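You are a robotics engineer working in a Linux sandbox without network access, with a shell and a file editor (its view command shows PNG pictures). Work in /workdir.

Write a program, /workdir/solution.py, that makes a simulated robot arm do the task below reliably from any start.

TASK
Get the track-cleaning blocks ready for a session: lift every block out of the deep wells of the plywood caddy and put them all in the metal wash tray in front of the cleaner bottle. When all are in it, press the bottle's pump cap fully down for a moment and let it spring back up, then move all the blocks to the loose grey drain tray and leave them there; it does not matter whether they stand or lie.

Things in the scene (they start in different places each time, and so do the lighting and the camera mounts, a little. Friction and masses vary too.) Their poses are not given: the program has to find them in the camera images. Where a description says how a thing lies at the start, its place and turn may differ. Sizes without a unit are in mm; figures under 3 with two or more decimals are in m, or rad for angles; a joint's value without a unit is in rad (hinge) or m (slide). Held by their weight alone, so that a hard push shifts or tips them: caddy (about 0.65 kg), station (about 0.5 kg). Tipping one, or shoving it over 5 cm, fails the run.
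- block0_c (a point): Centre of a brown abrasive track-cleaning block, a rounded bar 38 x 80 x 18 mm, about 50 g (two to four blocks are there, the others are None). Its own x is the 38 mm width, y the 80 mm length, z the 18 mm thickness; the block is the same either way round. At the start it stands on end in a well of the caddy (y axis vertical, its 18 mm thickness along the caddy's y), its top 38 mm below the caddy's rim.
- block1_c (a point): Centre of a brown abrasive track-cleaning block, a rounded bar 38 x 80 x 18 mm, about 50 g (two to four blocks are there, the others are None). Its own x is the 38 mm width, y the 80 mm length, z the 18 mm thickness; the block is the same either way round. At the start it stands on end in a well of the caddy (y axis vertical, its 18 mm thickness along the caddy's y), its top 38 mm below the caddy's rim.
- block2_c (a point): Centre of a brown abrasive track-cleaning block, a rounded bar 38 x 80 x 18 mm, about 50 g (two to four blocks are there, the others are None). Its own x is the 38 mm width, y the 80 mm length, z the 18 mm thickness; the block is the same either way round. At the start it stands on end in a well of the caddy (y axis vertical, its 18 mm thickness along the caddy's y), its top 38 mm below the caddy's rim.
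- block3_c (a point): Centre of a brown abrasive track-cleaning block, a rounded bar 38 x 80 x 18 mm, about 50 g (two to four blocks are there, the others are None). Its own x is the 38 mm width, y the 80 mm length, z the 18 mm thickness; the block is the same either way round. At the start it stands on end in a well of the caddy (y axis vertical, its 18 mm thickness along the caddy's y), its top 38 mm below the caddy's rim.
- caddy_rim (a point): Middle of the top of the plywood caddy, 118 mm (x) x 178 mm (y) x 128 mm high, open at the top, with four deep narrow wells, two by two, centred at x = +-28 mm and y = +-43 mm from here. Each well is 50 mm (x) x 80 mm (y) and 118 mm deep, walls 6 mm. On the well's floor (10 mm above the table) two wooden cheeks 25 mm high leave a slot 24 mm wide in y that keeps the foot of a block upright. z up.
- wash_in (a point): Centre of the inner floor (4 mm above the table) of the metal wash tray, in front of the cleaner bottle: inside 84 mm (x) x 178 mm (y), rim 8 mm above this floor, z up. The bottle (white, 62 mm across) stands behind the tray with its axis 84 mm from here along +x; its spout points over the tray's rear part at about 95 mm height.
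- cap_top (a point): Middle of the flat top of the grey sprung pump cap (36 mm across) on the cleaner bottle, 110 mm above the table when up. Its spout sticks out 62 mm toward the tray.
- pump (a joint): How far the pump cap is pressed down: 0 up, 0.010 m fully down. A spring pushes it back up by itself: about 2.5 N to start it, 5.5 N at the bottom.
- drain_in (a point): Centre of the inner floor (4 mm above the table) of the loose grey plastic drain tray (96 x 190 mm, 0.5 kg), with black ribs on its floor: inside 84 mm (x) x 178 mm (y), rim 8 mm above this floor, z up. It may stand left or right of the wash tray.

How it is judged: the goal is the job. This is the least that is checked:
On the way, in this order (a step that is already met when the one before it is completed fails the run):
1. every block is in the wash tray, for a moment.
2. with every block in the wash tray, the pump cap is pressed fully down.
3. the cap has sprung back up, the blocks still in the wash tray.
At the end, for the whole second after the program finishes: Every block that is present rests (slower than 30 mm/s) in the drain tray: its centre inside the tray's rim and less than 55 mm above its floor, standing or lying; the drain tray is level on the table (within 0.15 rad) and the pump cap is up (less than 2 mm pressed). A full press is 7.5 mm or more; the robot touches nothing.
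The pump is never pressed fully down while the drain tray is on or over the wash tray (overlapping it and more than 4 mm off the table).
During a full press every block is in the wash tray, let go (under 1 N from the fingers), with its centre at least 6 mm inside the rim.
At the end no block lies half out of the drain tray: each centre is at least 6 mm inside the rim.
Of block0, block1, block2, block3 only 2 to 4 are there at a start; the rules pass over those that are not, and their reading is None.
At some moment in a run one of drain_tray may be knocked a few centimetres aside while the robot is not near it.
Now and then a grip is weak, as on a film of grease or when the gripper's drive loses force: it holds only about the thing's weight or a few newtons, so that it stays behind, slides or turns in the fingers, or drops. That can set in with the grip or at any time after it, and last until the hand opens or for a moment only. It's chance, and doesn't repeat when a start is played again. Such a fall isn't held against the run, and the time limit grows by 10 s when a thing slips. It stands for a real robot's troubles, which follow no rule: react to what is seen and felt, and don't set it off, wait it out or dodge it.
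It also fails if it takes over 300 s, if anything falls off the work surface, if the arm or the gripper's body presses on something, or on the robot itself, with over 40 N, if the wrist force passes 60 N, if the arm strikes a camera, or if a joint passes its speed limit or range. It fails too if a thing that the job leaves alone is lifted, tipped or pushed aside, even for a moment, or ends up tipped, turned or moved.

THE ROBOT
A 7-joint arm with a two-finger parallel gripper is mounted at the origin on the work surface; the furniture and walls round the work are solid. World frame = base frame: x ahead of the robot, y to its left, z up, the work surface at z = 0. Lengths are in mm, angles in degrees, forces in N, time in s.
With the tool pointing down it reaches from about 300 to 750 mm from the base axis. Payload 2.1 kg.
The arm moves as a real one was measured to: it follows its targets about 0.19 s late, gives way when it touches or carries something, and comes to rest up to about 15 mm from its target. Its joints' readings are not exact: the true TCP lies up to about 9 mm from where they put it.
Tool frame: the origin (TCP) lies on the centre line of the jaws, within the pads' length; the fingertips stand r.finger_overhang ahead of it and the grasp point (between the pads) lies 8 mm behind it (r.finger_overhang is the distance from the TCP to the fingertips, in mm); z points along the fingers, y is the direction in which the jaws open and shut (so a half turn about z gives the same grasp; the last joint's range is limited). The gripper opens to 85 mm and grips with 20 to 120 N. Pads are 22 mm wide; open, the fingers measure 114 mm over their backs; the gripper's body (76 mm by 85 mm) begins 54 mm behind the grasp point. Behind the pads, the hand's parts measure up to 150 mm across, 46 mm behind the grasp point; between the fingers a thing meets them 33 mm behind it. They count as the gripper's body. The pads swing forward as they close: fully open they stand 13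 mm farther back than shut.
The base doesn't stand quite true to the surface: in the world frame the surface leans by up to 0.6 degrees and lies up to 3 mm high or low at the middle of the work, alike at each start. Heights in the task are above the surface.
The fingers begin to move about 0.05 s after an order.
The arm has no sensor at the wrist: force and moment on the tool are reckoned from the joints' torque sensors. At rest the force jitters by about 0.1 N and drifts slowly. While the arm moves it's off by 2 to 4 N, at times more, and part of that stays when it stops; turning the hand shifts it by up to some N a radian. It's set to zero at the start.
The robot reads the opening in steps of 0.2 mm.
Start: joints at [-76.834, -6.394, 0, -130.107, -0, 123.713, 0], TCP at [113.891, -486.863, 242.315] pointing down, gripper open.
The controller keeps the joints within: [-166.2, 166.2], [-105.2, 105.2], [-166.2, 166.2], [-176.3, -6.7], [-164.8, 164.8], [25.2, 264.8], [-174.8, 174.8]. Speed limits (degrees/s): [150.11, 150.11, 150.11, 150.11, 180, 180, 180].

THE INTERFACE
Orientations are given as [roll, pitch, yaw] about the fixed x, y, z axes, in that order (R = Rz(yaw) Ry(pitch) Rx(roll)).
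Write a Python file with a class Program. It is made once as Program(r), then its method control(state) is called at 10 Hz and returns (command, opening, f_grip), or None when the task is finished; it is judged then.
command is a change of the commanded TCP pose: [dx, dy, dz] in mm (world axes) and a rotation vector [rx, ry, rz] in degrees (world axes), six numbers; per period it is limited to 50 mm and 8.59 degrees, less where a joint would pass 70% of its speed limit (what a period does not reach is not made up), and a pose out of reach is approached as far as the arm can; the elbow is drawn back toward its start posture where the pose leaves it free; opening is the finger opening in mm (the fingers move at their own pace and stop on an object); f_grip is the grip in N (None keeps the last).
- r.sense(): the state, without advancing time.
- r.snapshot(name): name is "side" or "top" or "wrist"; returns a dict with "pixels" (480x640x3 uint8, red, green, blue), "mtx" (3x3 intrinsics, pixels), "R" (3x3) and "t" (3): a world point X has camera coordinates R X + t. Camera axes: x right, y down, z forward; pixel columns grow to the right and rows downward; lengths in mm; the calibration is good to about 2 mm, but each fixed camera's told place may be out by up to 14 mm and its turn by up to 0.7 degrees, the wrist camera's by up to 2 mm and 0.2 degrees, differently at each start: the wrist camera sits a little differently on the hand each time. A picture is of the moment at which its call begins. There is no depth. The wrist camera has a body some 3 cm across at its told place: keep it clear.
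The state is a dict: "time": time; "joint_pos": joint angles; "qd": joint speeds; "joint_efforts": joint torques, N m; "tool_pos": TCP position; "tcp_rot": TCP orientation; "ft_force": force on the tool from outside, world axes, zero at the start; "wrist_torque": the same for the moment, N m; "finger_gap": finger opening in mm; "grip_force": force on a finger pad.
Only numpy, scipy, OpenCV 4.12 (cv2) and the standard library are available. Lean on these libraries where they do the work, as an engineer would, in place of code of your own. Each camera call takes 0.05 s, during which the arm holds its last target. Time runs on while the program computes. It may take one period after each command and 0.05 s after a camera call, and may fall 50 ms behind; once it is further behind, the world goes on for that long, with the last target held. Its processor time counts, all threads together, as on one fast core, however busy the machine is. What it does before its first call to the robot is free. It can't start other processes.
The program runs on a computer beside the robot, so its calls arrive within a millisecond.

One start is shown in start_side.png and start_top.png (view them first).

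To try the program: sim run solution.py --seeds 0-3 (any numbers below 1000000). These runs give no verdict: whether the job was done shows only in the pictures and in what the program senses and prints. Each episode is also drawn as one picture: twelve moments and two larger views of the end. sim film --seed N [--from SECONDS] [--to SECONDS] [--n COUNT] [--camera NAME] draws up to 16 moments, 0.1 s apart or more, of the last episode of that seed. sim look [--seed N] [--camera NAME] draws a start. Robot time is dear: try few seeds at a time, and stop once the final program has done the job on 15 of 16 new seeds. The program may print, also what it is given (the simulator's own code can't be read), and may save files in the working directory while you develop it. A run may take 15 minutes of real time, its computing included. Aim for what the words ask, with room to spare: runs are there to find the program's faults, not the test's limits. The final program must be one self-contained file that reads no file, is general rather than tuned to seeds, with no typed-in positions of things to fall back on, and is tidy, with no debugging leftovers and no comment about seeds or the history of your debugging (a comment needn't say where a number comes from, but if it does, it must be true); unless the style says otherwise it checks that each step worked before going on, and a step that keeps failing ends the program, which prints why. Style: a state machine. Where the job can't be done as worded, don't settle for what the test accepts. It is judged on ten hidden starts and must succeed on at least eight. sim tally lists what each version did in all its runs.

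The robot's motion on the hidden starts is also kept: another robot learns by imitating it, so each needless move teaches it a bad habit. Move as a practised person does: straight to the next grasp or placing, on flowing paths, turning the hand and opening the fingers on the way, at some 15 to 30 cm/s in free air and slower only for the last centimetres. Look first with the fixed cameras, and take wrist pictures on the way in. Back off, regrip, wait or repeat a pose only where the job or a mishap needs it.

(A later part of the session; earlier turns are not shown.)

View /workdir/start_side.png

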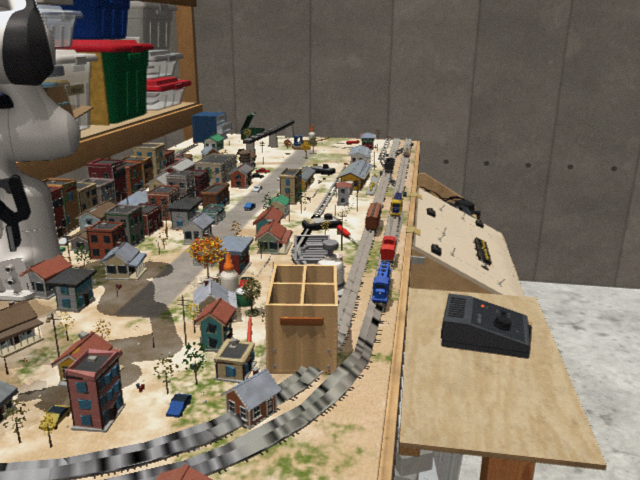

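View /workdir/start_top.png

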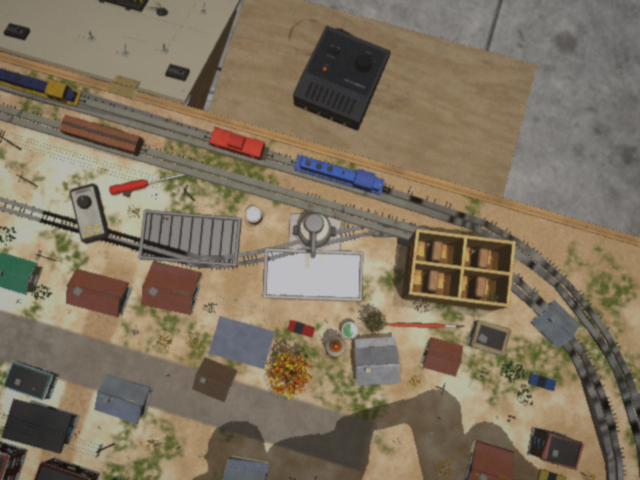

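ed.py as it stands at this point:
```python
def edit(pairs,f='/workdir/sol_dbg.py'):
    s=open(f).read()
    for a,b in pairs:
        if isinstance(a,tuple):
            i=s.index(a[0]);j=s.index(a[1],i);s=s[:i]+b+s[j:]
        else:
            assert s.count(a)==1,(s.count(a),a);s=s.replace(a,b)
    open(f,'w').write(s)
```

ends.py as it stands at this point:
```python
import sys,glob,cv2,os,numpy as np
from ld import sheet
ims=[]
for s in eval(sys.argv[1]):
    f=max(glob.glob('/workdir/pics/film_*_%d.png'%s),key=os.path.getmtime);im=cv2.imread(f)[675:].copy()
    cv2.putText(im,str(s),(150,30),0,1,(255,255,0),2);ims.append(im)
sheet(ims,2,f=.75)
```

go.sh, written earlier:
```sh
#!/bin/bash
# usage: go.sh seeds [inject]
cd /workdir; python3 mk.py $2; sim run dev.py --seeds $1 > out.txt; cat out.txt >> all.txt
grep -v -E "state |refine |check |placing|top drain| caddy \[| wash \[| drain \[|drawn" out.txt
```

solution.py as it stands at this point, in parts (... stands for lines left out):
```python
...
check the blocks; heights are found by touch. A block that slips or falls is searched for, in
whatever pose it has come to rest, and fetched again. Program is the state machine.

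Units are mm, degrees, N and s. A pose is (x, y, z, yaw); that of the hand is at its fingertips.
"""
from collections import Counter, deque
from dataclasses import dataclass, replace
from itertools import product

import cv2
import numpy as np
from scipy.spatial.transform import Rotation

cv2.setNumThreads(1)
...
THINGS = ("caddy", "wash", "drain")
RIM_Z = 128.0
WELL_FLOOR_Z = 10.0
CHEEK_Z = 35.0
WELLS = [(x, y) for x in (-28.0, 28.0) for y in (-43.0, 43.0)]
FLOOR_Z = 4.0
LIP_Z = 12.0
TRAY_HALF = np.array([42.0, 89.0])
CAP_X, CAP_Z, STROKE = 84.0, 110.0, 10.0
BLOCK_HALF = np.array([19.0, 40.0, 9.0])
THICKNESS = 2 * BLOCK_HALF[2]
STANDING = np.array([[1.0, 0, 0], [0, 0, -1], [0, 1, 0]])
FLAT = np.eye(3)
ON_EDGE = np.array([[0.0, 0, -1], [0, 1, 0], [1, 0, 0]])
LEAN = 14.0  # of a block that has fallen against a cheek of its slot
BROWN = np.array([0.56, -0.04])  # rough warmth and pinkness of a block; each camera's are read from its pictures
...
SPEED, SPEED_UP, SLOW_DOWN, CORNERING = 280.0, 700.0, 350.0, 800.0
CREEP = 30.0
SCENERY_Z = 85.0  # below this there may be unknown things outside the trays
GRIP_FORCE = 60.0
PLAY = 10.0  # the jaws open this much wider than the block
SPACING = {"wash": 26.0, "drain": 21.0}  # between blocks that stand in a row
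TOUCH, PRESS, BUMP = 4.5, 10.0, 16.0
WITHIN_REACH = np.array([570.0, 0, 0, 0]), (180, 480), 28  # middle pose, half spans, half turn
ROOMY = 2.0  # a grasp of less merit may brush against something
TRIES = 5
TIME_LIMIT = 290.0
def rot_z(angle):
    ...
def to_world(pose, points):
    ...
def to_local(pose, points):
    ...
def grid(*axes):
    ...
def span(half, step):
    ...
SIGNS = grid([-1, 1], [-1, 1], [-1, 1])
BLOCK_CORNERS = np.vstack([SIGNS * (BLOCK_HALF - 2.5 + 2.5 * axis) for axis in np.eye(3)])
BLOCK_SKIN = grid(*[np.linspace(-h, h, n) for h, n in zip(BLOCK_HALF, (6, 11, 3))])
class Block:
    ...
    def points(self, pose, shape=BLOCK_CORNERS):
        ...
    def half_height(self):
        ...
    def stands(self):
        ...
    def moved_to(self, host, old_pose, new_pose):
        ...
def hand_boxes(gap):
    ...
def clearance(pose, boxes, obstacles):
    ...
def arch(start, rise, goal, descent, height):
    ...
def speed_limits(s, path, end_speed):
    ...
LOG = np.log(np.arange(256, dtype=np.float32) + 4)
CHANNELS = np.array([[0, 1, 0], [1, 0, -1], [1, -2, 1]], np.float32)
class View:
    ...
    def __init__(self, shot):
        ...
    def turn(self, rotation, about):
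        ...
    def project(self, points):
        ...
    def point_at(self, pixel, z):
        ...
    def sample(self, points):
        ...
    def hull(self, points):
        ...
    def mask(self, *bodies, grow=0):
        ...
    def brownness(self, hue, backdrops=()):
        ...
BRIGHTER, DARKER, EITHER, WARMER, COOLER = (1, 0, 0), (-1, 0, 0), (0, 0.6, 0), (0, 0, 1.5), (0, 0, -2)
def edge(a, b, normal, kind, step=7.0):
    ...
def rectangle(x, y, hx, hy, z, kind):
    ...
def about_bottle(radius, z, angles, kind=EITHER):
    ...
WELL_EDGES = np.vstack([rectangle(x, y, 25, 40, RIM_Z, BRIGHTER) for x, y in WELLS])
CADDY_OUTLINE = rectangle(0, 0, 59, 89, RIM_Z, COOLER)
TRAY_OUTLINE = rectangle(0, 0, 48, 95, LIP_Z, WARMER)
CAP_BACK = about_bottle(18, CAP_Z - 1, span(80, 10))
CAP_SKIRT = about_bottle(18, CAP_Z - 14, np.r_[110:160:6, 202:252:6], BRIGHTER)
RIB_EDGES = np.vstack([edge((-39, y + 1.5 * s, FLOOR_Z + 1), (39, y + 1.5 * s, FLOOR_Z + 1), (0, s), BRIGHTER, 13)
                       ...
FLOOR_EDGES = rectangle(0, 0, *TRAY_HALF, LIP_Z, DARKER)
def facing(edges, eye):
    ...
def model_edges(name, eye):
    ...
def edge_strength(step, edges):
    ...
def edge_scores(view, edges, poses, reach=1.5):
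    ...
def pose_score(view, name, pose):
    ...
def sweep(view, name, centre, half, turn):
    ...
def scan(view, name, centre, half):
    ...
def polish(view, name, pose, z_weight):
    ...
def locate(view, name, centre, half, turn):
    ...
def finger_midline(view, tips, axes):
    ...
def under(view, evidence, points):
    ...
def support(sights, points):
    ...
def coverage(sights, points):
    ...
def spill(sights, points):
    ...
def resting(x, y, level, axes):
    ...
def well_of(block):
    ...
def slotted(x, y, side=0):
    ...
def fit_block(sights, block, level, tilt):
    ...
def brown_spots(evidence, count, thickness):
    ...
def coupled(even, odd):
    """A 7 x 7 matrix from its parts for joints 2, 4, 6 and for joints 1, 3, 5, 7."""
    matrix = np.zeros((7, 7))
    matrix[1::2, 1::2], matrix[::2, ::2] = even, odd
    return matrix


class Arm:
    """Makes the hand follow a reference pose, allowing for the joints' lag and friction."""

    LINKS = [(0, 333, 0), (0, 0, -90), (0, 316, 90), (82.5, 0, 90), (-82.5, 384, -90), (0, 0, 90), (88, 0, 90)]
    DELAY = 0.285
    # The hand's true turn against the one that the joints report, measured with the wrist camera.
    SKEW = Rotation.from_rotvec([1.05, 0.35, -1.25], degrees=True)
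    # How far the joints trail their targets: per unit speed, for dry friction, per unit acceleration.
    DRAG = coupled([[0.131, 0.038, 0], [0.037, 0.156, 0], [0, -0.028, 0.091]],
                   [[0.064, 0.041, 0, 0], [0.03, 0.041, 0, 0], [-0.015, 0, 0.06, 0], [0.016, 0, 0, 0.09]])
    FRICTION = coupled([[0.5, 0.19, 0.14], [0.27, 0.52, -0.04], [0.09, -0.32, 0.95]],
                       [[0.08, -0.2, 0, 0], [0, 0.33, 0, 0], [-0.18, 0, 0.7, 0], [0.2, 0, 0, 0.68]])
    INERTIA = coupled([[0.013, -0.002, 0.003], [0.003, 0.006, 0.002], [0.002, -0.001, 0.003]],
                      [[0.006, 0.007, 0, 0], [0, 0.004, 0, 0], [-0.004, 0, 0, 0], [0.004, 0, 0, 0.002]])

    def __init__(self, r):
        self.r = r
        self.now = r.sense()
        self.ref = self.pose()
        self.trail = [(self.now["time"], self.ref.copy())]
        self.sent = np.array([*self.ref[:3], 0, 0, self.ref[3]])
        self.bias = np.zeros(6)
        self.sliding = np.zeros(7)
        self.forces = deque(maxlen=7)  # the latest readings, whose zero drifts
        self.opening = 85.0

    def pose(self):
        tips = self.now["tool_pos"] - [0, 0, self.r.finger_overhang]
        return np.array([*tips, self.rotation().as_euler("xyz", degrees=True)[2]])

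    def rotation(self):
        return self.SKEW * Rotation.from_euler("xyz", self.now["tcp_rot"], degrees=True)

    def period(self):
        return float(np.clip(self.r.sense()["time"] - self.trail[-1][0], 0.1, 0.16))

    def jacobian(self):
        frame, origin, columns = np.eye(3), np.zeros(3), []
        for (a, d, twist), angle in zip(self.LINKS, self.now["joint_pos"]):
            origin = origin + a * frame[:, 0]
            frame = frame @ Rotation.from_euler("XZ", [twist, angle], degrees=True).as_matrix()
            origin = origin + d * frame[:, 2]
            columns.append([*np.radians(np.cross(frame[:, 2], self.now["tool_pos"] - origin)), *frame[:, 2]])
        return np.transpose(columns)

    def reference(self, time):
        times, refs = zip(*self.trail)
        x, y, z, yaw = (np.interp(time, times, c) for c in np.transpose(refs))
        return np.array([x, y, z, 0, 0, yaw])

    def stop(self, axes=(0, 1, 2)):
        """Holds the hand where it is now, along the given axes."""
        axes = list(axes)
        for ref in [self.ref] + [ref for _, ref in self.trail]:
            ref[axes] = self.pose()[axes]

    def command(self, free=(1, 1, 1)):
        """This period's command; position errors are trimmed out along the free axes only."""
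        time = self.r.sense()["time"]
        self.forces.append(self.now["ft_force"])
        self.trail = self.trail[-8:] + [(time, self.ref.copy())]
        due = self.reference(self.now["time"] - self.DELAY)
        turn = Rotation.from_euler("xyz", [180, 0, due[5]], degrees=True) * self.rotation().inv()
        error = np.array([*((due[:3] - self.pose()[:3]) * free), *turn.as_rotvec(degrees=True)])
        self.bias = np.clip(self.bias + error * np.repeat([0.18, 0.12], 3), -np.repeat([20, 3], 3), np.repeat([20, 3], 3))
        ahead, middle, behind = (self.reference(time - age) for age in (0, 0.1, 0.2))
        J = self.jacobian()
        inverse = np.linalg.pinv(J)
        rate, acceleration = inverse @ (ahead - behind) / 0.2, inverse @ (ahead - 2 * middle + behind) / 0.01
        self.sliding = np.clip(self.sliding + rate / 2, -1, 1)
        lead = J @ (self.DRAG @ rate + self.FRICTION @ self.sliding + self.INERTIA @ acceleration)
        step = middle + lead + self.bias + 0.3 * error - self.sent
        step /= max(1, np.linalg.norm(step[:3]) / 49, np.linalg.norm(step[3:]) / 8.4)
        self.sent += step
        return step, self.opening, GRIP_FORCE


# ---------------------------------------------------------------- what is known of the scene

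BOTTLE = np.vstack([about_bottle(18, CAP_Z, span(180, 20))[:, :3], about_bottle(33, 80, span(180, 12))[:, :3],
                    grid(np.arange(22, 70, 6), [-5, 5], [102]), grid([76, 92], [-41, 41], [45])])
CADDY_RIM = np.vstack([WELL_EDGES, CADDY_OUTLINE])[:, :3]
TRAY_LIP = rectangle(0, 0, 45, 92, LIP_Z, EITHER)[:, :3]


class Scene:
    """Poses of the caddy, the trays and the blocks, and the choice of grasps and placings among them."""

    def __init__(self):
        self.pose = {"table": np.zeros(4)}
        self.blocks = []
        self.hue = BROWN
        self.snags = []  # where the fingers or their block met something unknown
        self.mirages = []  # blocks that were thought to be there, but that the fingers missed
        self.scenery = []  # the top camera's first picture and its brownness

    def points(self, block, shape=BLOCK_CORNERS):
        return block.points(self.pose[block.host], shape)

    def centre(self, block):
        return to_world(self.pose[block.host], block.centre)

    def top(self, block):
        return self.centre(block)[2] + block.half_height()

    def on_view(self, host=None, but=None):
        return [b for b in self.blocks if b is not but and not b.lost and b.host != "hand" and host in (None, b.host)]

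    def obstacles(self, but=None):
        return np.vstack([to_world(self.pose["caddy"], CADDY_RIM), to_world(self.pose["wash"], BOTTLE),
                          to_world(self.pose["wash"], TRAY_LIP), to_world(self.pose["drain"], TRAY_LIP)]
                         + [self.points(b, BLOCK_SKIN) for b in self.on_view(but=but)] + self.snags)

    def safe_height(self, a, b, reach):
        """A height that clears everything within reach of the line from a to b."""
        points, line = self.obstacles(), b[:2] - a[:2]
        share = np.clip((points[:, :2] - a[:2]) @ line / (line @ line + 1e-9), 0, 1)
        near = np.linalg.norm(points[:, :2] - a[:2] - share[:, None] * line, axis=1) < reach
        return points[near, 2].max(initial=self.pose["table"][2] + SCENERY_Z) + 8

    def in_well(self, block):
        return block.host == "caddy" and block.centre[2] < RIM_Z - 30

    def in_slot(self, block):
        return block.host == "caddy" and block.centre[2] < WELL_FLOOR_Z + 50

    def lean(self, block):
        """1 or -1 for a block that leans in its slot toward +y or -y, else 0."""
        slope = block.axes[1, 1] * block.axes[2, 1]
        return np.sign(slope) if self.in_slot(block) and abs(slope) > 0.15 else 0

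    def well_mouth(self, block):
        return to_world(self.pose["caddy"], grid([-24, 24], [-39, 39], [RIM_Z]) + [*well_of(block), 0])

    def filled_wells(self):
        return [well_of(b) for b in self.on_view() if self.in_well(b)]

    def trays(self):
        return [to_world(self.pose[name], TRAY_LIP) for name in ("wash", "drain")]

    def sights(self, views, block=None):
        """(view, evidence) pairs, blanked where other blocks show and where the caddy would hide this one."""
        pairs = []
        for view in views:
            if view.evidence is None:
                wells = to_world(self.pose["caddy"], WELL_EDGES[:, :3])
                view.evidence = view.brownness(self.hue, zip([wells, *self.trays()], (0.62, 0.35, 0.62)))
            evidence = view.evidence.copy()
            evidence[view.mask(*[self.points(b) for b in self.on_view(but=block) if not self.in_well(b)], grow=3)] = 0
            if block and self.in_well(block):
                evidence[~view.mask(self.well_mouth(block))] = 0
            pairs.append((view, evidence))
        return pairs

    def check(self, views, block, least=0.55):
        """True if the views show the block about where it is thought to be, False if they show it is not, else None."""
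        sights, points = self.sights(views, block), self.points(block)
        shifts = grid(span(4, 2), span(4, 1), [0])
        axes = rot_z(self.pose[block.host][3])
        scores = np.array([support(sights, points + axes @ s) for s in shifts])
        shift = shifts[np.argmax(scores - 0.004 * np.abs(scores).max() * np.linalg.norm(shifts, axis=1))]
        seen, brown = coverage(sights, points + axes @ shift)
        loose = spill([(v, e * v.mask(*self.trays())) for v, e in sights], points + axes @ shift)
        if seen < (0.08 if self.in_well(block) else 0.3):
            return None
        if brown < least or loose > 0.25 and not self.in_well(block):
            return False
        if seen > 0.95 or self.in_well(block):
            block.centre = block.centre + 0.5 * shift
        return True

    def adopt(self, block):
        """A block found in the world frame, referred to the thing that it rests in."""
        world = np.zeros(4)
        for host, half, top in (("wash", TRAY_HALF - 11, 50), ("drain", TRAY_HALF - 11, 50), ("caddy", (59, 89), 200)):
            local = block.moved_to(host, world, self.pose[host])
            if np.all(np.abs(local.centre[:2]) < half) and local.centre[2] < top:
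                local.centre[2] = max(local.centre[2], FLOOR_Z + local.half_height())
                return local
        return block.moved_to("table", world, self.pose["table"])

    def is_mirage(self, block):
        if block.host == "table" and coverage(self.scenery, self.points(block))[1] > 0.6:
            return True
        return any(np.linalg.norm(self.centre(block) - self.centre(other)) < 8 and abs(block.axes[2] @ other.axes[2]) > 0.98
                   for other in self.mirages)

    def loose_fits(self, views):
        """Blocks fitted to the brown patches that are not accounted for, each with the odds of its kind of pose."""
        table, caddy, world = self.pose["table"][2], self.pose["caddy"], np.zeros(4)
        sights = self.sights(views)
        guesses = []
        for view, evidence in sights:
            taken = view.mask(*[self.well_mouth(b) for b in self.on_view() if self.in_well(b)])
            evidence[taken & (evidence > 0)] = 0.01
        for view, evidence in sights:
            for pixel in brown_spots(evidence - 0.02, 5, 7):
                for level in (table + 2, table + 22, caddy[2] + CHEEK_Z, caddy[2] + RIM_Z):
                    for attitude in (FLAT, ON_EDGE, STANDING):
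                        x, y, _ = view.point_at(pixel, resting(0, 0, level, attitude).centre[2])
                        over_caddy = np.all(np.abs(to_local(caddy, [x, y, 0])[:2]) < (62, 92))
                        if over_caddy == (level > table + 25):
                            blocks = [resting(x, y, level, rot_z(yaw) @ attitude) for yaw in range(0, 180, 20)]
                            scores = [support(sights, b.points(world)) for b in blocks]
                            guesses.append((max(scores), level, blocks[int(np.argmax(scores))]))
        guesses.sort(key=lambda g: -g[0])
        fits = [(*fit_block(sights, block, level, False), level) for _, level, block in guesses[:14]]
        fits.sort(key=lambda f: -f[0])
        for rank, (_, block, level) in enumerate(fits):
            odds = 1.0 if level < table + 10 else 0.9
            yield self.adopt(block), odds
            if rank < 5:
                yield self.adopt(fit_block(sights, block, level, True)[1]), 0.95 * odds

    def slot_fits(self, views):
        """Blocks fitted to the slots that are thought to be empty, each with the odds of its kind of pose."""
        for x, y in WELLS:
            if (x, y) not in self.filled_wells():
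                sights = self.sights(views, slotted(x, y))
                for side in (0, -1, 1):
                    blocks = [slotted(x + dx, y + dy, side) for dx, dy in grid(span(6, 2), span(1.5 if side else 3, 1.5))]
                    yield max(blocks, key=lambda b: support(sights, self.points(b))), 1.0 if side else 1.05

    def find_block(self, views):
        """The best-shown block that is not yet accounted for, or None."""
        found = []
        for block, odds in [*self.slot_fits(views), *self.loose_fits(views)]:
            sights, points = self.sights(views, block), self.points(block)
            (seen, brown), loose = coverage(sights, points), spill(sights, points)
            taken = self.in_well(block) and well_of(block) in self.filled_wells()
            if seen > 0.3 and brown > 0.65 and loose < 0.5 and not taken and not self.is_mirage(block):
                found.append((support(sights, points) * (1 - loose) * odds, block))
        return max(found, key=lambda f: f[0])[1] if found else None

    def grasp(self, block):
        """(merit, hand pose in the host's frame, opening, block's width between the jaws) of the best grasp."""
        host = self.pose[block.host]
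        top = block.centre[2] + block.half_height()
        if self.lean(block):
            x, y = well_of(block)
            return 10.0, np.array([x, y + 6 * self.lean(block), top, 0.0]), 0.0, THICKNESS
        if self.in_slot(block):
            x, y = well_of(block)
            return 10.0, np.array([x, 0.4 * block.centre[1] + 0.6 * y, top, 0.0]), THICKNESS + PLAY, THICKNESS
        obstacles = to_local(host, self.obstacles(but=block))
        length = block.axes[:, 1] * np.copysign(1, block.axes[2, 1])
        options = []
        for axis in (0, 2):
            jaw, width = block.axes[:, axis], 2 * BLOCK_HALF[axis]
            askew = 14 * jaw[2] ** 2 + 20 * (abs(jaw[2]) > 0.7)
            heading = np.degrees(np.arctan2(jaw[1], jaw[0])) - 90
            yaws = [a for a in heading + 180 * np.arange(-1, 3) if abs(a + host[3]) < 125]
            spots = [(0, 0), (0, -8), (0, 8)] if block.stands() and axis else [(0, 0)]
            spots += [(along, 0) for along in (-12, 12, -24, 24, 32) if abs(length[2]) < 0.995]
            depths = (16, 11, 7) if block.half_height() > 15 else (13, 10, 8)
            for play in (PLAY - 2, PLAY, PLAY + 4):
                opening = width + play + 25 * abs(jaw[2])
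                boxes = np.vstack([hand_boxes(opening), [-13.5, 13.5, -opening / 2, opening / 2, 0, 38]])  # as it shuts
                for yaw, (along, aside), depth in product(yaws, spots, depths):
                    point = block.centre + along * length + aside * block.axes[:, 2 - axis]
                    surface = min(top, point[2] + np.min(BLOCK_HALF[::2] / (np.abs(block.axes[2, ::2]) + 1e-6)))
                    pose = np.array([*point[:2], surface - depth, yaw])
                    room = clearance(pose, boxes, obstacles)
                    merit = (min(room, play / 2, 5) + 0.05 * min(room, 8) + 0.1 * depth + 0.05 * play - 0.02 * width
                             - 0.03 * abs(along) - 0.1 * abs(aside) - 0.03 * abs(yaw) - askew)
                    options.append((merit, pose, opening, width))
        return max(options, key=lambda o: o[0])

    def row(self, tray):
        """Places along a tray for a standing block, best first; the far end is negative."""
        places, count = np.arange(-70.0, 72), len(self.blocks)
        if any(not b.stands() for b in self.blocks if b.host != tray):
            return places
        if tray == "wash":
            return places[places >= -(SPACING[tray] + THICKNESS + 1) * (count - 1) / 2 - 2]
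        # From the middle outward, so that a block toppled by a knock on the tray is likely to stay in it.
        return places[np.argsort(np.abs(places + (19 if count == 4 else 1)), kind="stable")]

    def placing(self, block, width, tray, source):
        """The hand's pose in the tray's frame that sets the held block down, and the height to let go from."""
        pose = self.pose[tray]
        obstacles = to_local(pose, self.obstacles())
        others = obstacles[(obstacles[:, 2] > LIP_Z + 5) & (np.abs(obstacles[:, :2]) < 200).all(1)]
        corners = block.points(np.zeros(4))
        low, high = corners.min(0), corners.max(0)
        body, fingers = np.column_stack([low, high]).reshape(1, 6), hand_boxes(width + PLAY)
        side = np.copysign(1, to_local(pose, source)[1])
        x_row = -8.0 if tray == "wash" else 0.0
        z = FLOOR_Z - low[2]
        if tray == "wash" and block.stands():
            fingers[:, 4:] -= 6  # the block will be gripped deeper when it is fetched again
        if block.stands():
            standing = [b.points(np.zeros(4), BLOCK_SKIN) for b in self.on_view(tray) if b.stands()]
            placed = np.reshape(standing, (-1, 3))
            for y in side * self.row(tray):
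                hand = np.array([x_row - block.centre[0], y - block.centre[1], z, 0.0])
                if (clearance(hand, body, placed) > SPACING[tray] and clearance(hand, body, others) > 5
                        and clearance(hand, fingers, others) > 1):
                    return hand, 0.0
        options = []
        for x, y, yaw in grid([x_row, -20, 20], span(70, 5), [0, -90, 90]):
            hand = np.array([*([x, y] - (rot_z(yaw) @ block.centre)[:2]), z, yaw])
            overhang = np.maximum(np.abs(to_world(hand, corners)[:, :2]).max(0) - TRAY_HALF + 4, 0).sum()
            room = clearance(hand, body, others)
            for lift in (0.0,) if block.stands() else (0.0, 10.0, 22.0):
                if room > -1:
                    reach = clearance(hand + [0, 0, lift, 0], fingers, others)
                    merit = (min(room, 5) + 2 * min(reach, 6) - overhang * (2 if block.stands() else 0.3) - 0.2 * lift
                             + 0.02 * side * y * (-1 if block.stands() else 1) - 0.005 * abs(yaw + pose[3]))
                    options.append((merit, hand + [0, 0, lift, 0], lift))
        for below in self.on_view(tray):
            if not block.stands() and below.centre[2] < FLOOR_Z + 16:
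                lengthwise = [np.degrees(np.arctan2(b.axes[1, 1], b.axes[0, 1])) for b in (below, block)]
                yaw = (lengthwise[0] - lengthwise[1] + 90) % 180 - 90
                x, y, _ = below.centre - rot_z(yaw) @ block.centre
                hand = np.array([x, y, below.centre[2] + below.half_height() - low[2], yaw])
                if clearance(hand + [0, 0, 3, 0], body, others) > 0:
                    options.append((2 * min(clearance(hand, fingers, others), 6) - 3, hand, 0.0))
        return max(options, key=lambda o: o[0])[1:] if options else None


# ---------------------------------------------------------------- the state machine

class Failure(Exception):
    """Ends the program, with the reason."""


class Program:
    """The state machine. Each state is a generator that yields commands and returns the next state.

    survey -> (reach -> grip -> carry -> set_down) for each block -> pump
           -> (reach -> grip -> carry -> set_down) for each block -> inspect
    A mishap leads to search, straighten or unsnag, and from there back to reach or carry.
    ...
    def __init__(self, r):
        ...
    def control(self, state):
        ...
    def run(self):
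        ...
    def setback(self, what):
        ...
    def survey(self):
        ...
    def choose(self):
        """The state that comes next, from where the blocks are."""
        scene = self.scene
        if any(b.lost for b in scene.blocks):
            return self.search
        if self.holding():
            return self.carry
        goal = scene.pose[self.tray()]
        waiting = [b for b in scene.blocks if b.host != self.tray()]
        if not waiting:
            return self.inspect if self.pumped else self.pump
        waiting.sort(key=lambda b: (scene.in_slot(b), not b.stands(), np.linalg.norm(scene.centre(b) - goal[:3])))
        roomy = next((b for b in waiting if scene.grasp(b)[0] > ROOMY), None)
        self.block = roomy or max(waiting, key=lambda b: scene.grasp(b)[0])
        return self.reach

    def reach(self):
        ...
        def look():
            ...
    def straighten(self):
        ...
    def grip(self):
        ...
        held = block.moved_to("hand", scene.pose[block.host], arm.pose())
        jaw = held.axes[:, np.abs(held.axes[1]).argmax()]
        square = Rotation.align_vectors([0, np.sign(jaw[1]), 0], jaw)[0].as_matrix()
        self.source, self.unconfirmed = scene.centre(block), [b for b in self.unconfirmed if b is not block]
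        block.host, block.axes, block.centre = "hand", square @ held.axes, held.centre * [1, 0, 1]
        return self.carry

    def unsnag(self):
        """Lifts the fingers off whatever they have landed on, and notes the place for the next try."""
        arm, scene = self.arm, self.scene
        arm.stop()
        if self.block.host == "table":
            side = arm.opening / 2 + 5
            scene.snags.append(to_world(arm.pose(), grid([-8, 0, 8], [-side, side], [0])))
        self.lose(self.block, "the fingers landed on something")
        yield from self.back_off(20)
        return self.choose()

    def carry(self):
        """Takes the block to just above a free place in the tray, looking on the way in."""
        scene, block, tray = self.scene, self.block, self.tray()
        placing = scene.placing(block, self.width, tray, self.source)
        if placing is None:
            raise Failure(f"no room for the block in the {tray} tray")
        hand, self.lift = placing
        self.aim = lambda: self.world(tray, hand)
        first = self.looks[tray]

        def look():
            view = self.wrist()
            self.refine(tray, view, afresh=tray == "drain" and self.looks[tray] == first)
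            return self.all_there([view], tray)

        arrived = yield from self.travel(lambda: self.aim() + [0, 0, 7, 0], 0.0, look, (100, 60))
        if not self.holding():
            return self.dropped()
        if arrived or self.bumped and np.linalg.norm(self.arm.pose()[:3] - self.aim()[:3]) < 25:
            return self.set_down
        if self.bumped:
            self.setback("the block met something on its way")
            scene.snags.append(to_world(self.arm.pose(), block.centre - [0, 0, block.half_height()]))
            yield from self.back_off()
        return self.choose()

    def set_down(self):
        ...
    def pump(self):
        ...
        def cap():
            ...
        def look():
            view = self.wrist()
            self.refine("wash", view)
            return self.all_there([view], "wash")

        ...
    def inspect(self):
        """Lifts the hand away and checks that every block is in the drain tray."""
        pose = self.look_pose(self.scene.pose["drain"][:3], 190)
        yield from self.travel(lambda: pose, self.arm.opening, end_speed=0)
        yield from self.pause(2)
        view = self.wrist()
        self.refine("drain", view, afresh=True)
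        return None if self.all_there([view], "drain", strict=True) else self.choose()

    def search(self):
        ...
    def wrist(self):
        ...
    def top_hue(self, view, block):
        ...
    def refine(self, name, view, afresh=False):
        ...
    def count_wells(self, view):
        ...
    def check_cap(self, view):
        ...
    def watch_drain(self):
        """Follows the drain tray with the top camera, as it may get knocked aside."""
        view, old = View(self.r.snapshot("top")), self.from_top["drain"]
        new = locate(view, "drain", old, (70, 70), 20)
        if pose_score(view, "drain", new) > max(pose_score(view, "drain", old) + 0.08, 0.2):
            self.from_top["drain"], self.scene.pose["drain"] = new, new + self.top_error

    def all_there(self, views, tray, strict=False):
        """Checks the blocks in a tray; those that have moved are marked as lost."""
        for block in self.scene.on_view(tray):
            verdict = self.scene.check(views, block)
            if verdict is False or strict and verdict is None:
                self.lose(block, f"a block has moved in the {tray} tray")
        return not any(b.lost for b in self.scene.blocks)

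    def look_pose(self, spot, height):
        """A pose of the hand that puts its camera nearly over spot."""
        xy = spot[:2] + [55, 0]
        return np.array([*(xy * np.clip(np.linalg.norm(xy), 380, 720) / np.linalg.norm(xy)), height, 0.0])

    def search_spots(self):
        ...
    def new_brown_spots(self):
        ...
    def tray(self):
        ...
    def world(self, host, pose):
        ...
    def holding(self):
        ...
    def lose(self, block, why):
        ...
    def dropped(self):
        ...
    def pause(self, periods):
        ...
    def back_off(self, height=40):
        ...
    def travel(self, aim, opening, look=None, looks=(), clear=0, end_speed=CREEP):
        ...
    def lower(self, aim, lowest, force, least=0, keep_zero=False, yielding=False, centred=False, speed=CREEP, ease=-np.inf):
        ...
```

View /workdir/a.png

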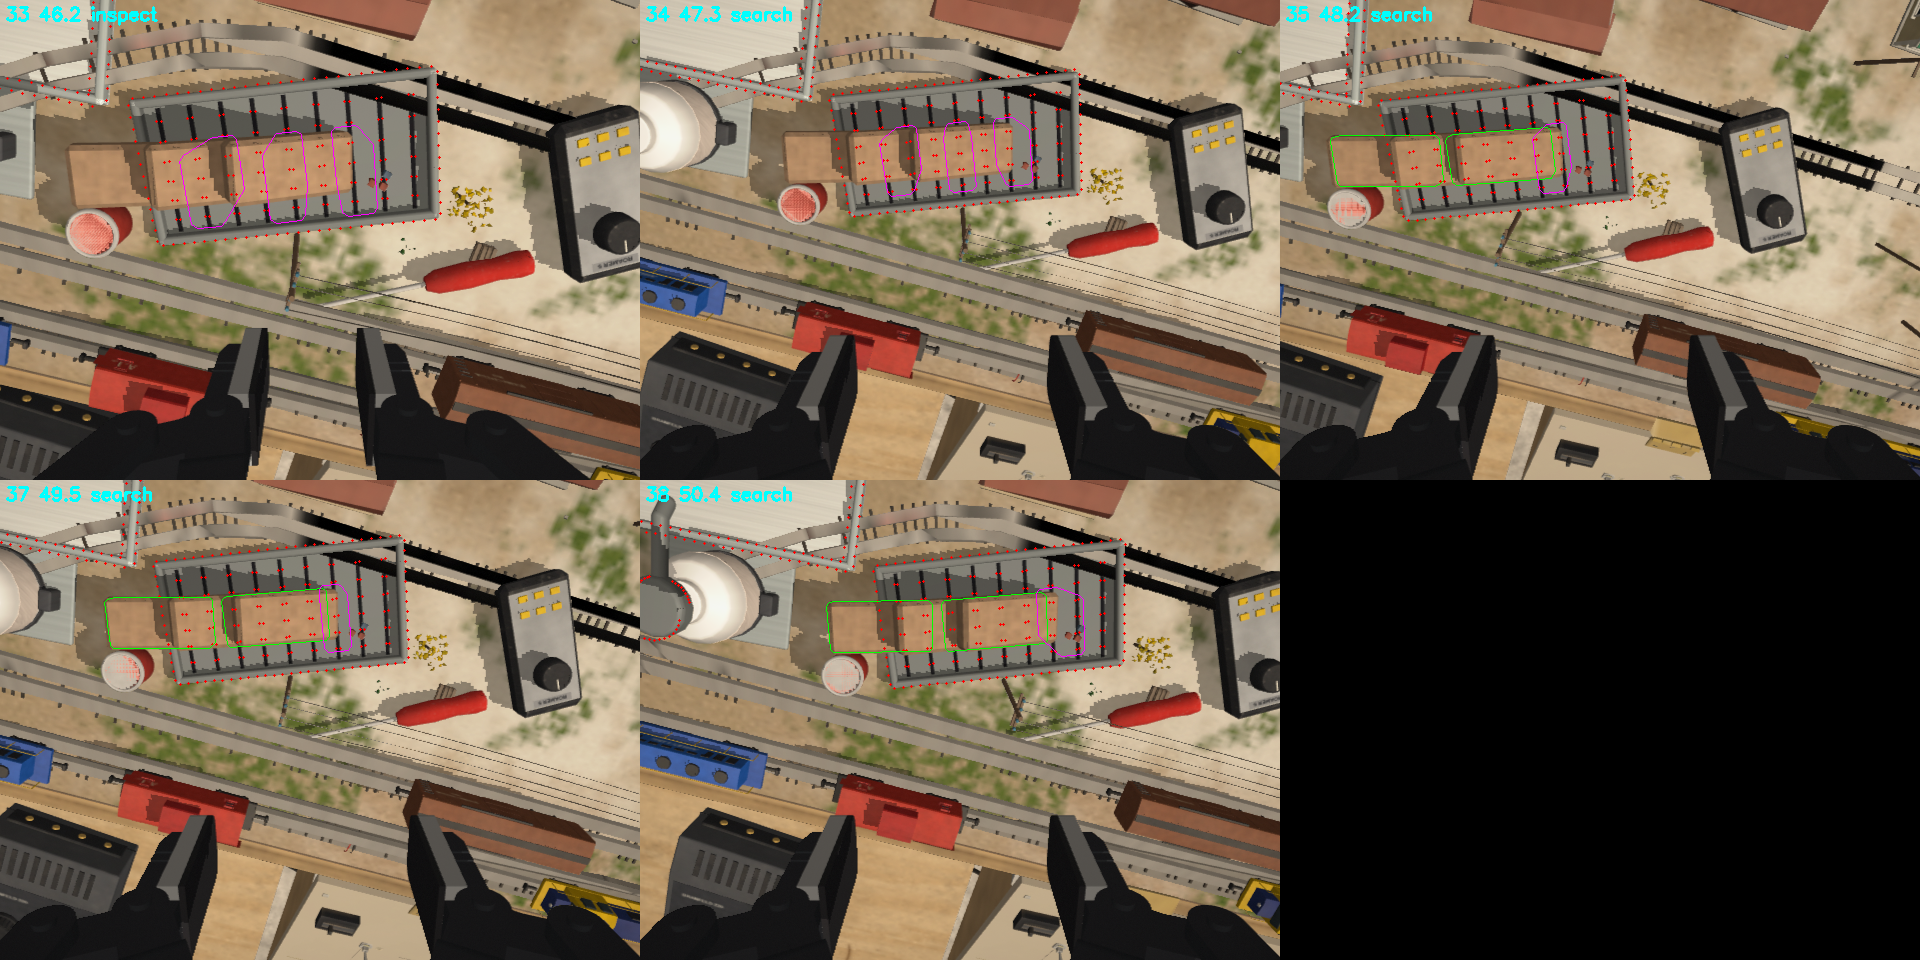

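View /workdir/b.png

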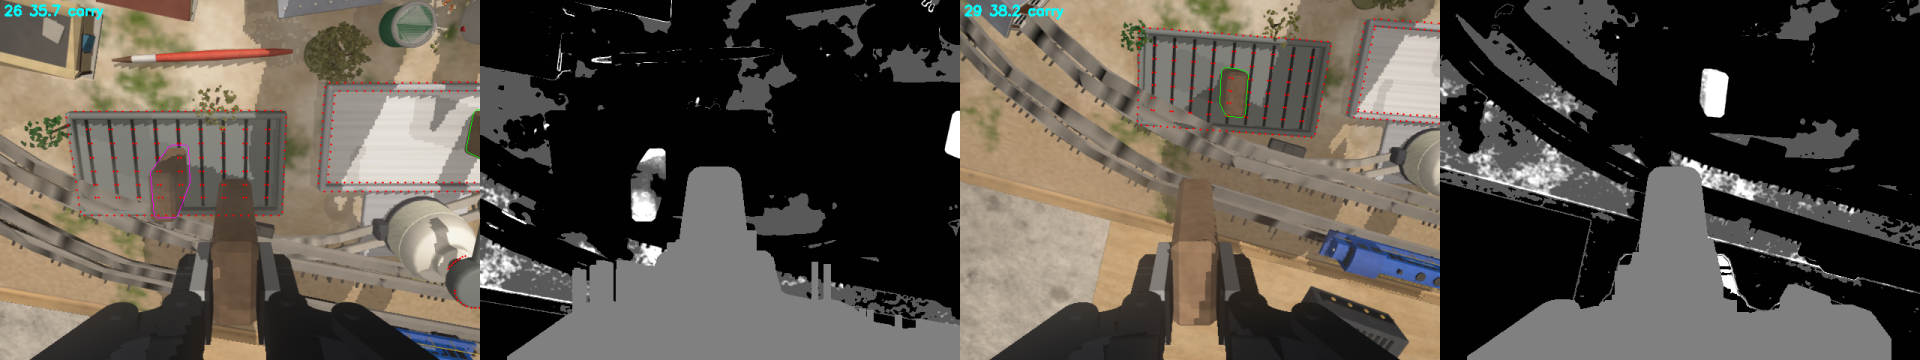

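```bash
cd /workdir && cp solution.py sol_v18.py && cat > e37.py <<'E'
from ed import edit
edit([
("from itertools import product","from itertools import combinations, product"),
("    def adopt(self, block):",'''    def covered(self, views, block):
        """Whether a block's outline is brown in the views, be that its own brown or another block's."""
        seen, brown = coverage([(view, view.evidence) for view in views], self.points(block))
        return seen > 0.3 and brown > 0.7

    def adopt(self, block):'''),
("        return max(found, key=lambda f: f[0])[1] if found else None\n",'''        return max(found, key=lambda f: f[0])[1] if found else self.find_in_pile(views)

    def find_in_pile(self, views):
        """A block that lies across two others, as a toppled domino does, and adds nothing to their outline; or None."""
        lying = [self.centre(b)[:2] for b in self.on_view() if not b.stands()]
        for a, b in combinations(lying, 2):
            middle, (dx, dy) = (a + b) / 2, b - a
            if np.hypot(dx, dy) < 115 and np.linalg.norm(lying - middle, axis=1).min() > 20:
                lengthwise = rot_z(np.degrees(np.arctan2(dy, dx)) - 90)
                block = self.adopt(resting(*middle, self.pose["table"][2] + FLOOR_Z + THICKNESS, lengthwise))
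                if self.covered(views, block):
                    return block
        return None
'''),
(("    def all_there(self","    def look_pose"),'''    def all_there(self, view, tray, least=0.5, strict=False):
        """Checks the blocks in a tray; those that have moved, or if strict do not show, are marked as lost."""
        scene, moved = self.scene, []
        for block in scene.on_view(tray):
            verdict = scene.check([view], block, least)
            if verdict is False or strict and verdict is None and not scene.covered([view], block):
                block.lost = True
                moved.append(scene.centre(block))
        if moved:
            self.last_seen = np.mean(moved, 0)
            self.setback(f"a block has moved in the {tray} tray")
        return not moved

'''),
('''        first = self.looks[tray]

        def look():
            view = self.wrist()
            self.refine(tray, view, afresh=tray == "drain" and self.looks[tray] == first)
            return self.all_there([view], tray)
''','''        earlier = self.looks[tray]

        def look():
            view, first = self.wrist(), self.looks[tray] == earlier
            self.refine(tray, view, afresh=tray == "drain" and first)
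            return self.all_there(view, tray, 0.3 if first else 0.5)  # from afar, glare may hide most of a block
'''),
('self.all_there([view], "wash")','self.all_there(view, "wash")'),
('self.all_there([view], "drain", strict=True)','self.all_there(view, "drain", strict=True)'),
])
E
python3 e37.py; ./go.sh 110 | grep -v " grip \| 0\.[0-9] \["; awk '$1>45' out.txt | grep -v "found\|state"
```

```text
seed 110: ran (86.57 s, 1.62 s of it while the program computed)
  peaks (forces smoothed over 0.04 s; joint_speed as a share of its limit): {'wrist_N': 13.97, 'joint_speed': 0.42}
  printed:
    record 50
      26.3 press True 11.46 [ -1.32   0.17 -11.46   0.12]
    46.2 s: a block has moved in the drain tray
      48.5 adopted table [674.35  65.49  11.  ] [0. 0. 1.]
      48.7 adopted drain [ 3.41 -2.67 13.  ] [0. 0. 1.]
      48.7 adopted drain [  0.55 -48.21  32.22] [0. 0. 1.]
    52.5 s: the fingers landed on something
      56.9 adopted table [674.86  64.14  11.  ] [0. 0. 1.]
    60.6 s: the fingers landed on something
      65.0 adopted table [674.67  64.42  11.  ] [0. 0. 1.]
    68.9 s: the fingers landed on something
      73.3 adopted table [674.68  64.48  11.  ] [0. 0. 1.]
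    77.1 s: the fingers landed on something
      81.4 adopted table [674.69  64.93  11.  ] [0. 0. 1.]
    85.2 s: the fingers landed on something
    Stopped: the fingers landed on something, 5 times
1 run
seed 110: ran (86.57 s, 1.62 s of it while the program computed)
  peaks (forces smoothed over 0.04 s; joint_speed as a share of its limit): {'wrist_N': 13.97, 'joint_speed': 0.42}
  printed:
    record 50
      46.3 refine drain [666.22 159.77  -0.96   5.8 ] 0.45 0.62 187.30
      46.3 check drain [ -0.08 -41.47  44.  ] [-4. -4.  0.] 1.03 0.83 0.39
      46.3 check drain [ 1.43  0.08 44.  ] [-4. -4.  0.] 1.03 0.79 0.34
      46.3 check drain [ 1.42 37.53 44.  ] [ 0. -4.  0.] 1.04 0.50 0.10
    46.2 s: a block has moved in the drain tray
      48.3 refine drain [667.5  159.02  -1.09   5.61] 0.61 0.61 264.26
      48.5 adopted table [674.35  65.49  11.  ] [0. 0. 1.]
      48.7 adopted drain [ 3.41 -2.67 13.  ] [0. 0. 1.]
      48.7 adopted drain [  0.55 -48.21  32.22] [0. 0. 1.]
      49.1 check table [674.35  65.49  11.  ] [ 0. -1.  0.] 0.55 0.99 0.00
      50.7 check table [674.35  65.49  11.  ] [-2.  4.  0.] 0.60 0.97 0.01
    52.5 s: the fingers landed on something
      56.7 refine drain [667.62 158.77  -1.2    5.66] 0.61 0.60 264.10
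      56.7 check drain [ 3.41 -2.67 13.  ] [0. 4. 0.] 0.54 0.99 0.00
      56.7 check drain [  0.55 -48.21  32.22] [-2. -4.  0.] 0.56 0.97 0.00
      56.9 adopted table [674.86  64.14  11.  ] [0. 0. 1.]
      57.3 check table [674.86  64.14  11.  ] [0. 0. 0.] 0.56 1.00 0.00
      58.7 check table [674.86  64.14  11.  ] [-2.  4.  0.] 0.61 0.95 0.02
    60.6 s: the fingers landed on something
      64.8 refine drain [667.66 158.66  -1.32   5.58] 0.61 0.61 263.88
      64.8 check drain [ 3.41 -2.67 13.  ] [0. 4. 0.] 0.53 0.99 0.00
      64.8 check drain [  0.55 -48.21  32.22] [-2. -4.  0.] 0.56 0.97 0.00
      65.0 adopted table [674.67  64.42  11.  ] [0. 0. 1.]
      65.5 check table [674.67  64.42  11.  ] [0. 0. 0.] 0.56 1.00 0.00
      67.0 check table [674.67  64.42  11.  ] [-2.  4.  0.] 0.62 0.95 0.01
    68.9 s: the fingers landed on something
      73.1 refine drain [667.51 158.73  -1.43   5.6 ] 0.61 0.61 263.79
      73.1 check drain [ 3.41 -2.67 13.  ] [0. 4. 0.] 0.53 0.99 0.00
      73.1 check drain [  0.55 -48.21  32.22] [-2. -4.  0.] 0.56 0.97 0.00
      73.3 adopted table [674.68  64.48  11.  ] [0. 0. 1.]
      73.7 check table [674.68  64.48  11.  ] [0. 0. 0.] 0.56 1.00 0.00
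      75.3 check table [674.68  64.48  11.  ] [-2.  4.  0.] 0.61 0.96 0.02
    77.1 s: the fingers landed on something
      81.3 refine drain [667.54 158.69  -1.54   5.58] 0.61 0.61 263.86
      81.3 check drain [ 3.41 -2.67 13.  ] [0. 4. 0.] 0.53 0.99 0.00
      81.3 check drain [  0.55 -48.21  32.22] [-2. -4.  0.] 0.56 0.97 0.00
      81.4 adopted table [674.69  64.93  11.  ] [0. 0. 1.]
      81.9 check table [674.69  64.93  11.  ] [0. 0. 0.] 0.55 1.00 0.00
      83.4 check table [674.69  64.93  11.  ] [-2. -4.  0.] 0.48 1.00 0.04
    85.2 s: the fingers landed on something
    Stopped: the fingers landed on something, 5 times
seed 110 drawn, picture: /workdir/pics/film_72_110.png
```

```bash
cd /workdir && cat > e38.py <<'E'
from ed import edit
edit([
("    def row(self, tray):",'''    def pinned(self, block):
        """Whether another block may lie on this one."""
        return any(not b.stands() and np.linalg.norm(self.centre(b) - self.centre(block)) < 60 for b in self.on_view(but=block))

    def shoving(self, block, tray):
        """The shut hand's pose behind a block that lies across a tray's rim, and the stroke that shoves it in; or None."""
        if block.stands() or block.host != "table":
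            return None
        pose, centre, obstacles = self.pose[tray], self.centre(block), self.obstacles(but=block)
        options = []
        for heading in np.degrees(np.arctan2(block.axes[1, 1], block.axes[0, 1])) + [0, 180]:
            way, strokes = rot_z(heading)[:, 0], np.arange(10, 70, 2)
            inset = np.min(TRAY_HALF - np.abs(to_local(pose, centre + np.outer(strokes, way))[:, :2]), 1)
            if inset.max() > 18 and inset[strokes <= BLOCK_HALF[1]].max() > 0:
                stroke = (strokes[np.argmax(inset > 18)] + 9) * way
                for yaw, back in ((heading, 11), (heading + 90, 14)):
                    hand = np.array([*(centre - (BLOCK_HALF[1] + back + 9) * way)[:2], pose[2] + 6, (yaw + 90) % 180 - 90])
                    room = min(clearance(hand + [*share * stroke, 0], hand_boxes(0), obstacles) for share in (0, 0.5))
                    if room > 2:
                        options.append((min(room, 8) - 0.05 * abs(hand[3]), hand, stroke))
        return max(options, key=lambda o: o[0])[1:] if options else None

    def row(self, tray):'''),
("        return self.reach\n",'''        if (not roomy or scene.pinned(self.block)) and scene.shoving(self.block, self.tray()):
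            return self.shove
        return self.reach
'''),
("    def unsnag(self):",'''    def shove(self):
        """Pushes a block that lies across the tray's rim in, where it is hemmed in or another lies on it."""
        scene, arm = self.scene, self.arm
        hand, stroke = scene.shoving(self.block, self.tray())
        above = np.array([*hand[:2], scene.safe_height(hand, hand, 60), hand[3]])
        arrived = yield from self.travel(lambda: above, 0.0)
        if not arrived or (yield from self.lower(lambda: hand, hand[2] + 4, TOUCH, speed=1.8 * CREEP, ease=hand[2])):
            return self.unsnag
        arm.stop([2])
        periods = int(np.linalg.norm(stroke) / 5) + 1
        for step in [stroke / periods] * periods + [0 * stroke] * 2:
            arm.ref[:3] += step
            yield arm.command()
            if np.linalg.norm(arm.now["ft_force"] - self.zero) > PRESS:
                arm.stop()
                break
        arm.ref[:3] -= stroke / periods
        for block in scene.on_view():
            block.lost = not block.stands() and np.linalg.norm(scene.centre(block) - scene.centre(self.block)) < 150
        self.lose(self.block, "a block lay across the tray's rim")
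        self.last_seen = self.last_seen + 2 * stroke
        return self.search

    def unsnag(self):'''),
("search, straighten or unsnag,","search, straighten, shove or unsnag,"),
])
E
python3 e38.py; cat > inj5.py <<'E'
_insp=_P.inspect
def inspect(s):
    if not hasattr(s,'did'):
        s.did=1;print('INJECT domino')
        way=-np.sign(to_local(s.scene.pose['drain'],s.arm.pose()[:3])[1])
        for i in range(3):
            s.arm.ref[:3]+=rot_z(s.arm.ref[3])@[0,way*11,0]; yield s.arm.command()
        yield from s.pause(2)
    return (yield from _insp(s))
Program.inspect=inspect
E
./go.sh 110 | grep -v " grip \| 0\.[0-9] \["; ./go.sh 105,107,109 inj5.py | grep -v " grip \| 0\.[0-9] \["; python3 ends.py "[110,105,107,109]"; sim tally | tail -3
```

View /workdir/a.png

```text
seed 110: ran (76.03 s, 1.07 s of it while the program computed)
  peaks (forces smoothed over 0.04 s; joint_speed as a share of its limit): {'wrist_N': 14.22, 'joint_speed': 0.46}
  printed:
    record 51
      26.4 press True 11.49 [ -1.29   0.13 -11.49   0.11]
    46.3 s: a block has moved in the drain tray
      48.6 adopted table [673.4  67.7  11. ] [0. 0. 1.]
      48.8 adopted drain [ 1.96 -2.54 13.  ] [0. 0. 1.]
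      48.8 adopted drain [ -0.56 -47.22  32.18] [0. 0. 1.]
    52.6 s: the fingers landed on something
      57.0 adopted table [674.13  64.13  11.  ] [0. 0. 1.]
    60.7 s: the fingers landed on something
      65.1 adopted table [673.82  64.22  11.  ] [0. 0. 1.]
    Done: all 3 blocks are washed and in the drain tray.
1 run
seed 105: ran (68.65 s, 0.45 s of it while the program computed)
  peaks (forces smoothed over 0.04 s; joint_speed as a share of its limit): {'wrist_N': 12.88, 'joint_speed': 0.49}
  printed:
    record 52
      33.6 press True 8.11 [-0.96 -0.06 -8.11  0.12]
    INJECT domino
    60.3 s: a block has moved in the drain tray
      62.5 adopted drain [ 2.38 22.69 13.  ] [0. 0. 1.]
      62.7 adopted table [ 546.46 -481.04   11.  ] [0. 0. 1.]
    Stopped: no room for the block in the drain tray
seed 107: ran (59.59 s, 0.89 s of it while the program computed)
  peaks (forces smoothed over 0.04 s; joint_speed as a share of its limit): {'wrist_N': 28.26, 'joint_speed': 0.42}
  printed:
    record 53
      26.0 press True 7.49 [-0.81  0.51 -7.49  0.19]
    INJECT domino
    47.6 s: a block has moved in the drain tray
      49.9 adopted drain [ 1.75  6.07 13.  ] [0. 0. 1.]
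      50.1 adopted table [ 616.35 -453.65   31.  ] [0. 0. 1.]
      50.1 adopted drain [  1.81 -36.73  30.1 ] [0. 0. 1.]
    53.8 s: a block lay across the tray's rim
      56.9 adopted drain [ 2.67 28.11 13.  ] [0. 0. 1.]
      57.1 adopted drain [ -3.07 -58.32  39.29] [-0.36 -0.11  0.93]
      57.2 adopted drain [ -0.2  -15.1   30.02] [0. 0. 1.]
    Done: all 3 blocks are washed and in the drain tray.
seed 109: ran (99.16 s, 1.56 s of it while the program computed)
  peaks (forces smoothed over 0.04 s; joint_speed as a share of its limit): {'wrist_N': 14.45, 'joint_speed': 0.4}
  printed:
    record 54
      33.2 press True 10.58 [ -0.57   0.22 -10.58   0.02]
    INJECT domino
    60.5 s: a block has moved in the drain tray
      62.7 adopted drain [  4.74 -28.3   13.  ] [0. 0. 1.]
      62.9 adopted table [671.57 310.38  11.  ] [0. 0. 1.]
    67.1 s: the fingers landed on something
      71.5 adopted table [672.51 303.04  11.  ] [0. 0. 1.]
    74.6 s: the fingers landed on something
      77.8 adopted table [672.24 303.21  11.  ] [0. 0. 1.]
    81.3 s: the fingers landed on something
      85.5 adopted table [673.18 302.06  11.  ] [0. 0. 1.]
    89.4 s: the fingers landed on something
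      93.7 adopted table [675.38 302.25  11.  ] [0. 0. 1.]
    Stopped: no room for the block in the drain tray
3 run
version 20, dev.py: 1 runs, on seeds 110; peak wrist force 14 N, highest fall 2 mm, largest shift of a thing to be left alone 16 mm
version 21, dev.py: 1 runs, on seeds 110; peak wrist force 14 N, highest fall 6 mm, largest shift of a thing to be left alone 9 mm
version 22, dev.py: 3 runs, on seeds 105,107,109; peak wrist force 28 N, highest fall 12 mm, largest shift of a thing to be left alone 0 mm
```

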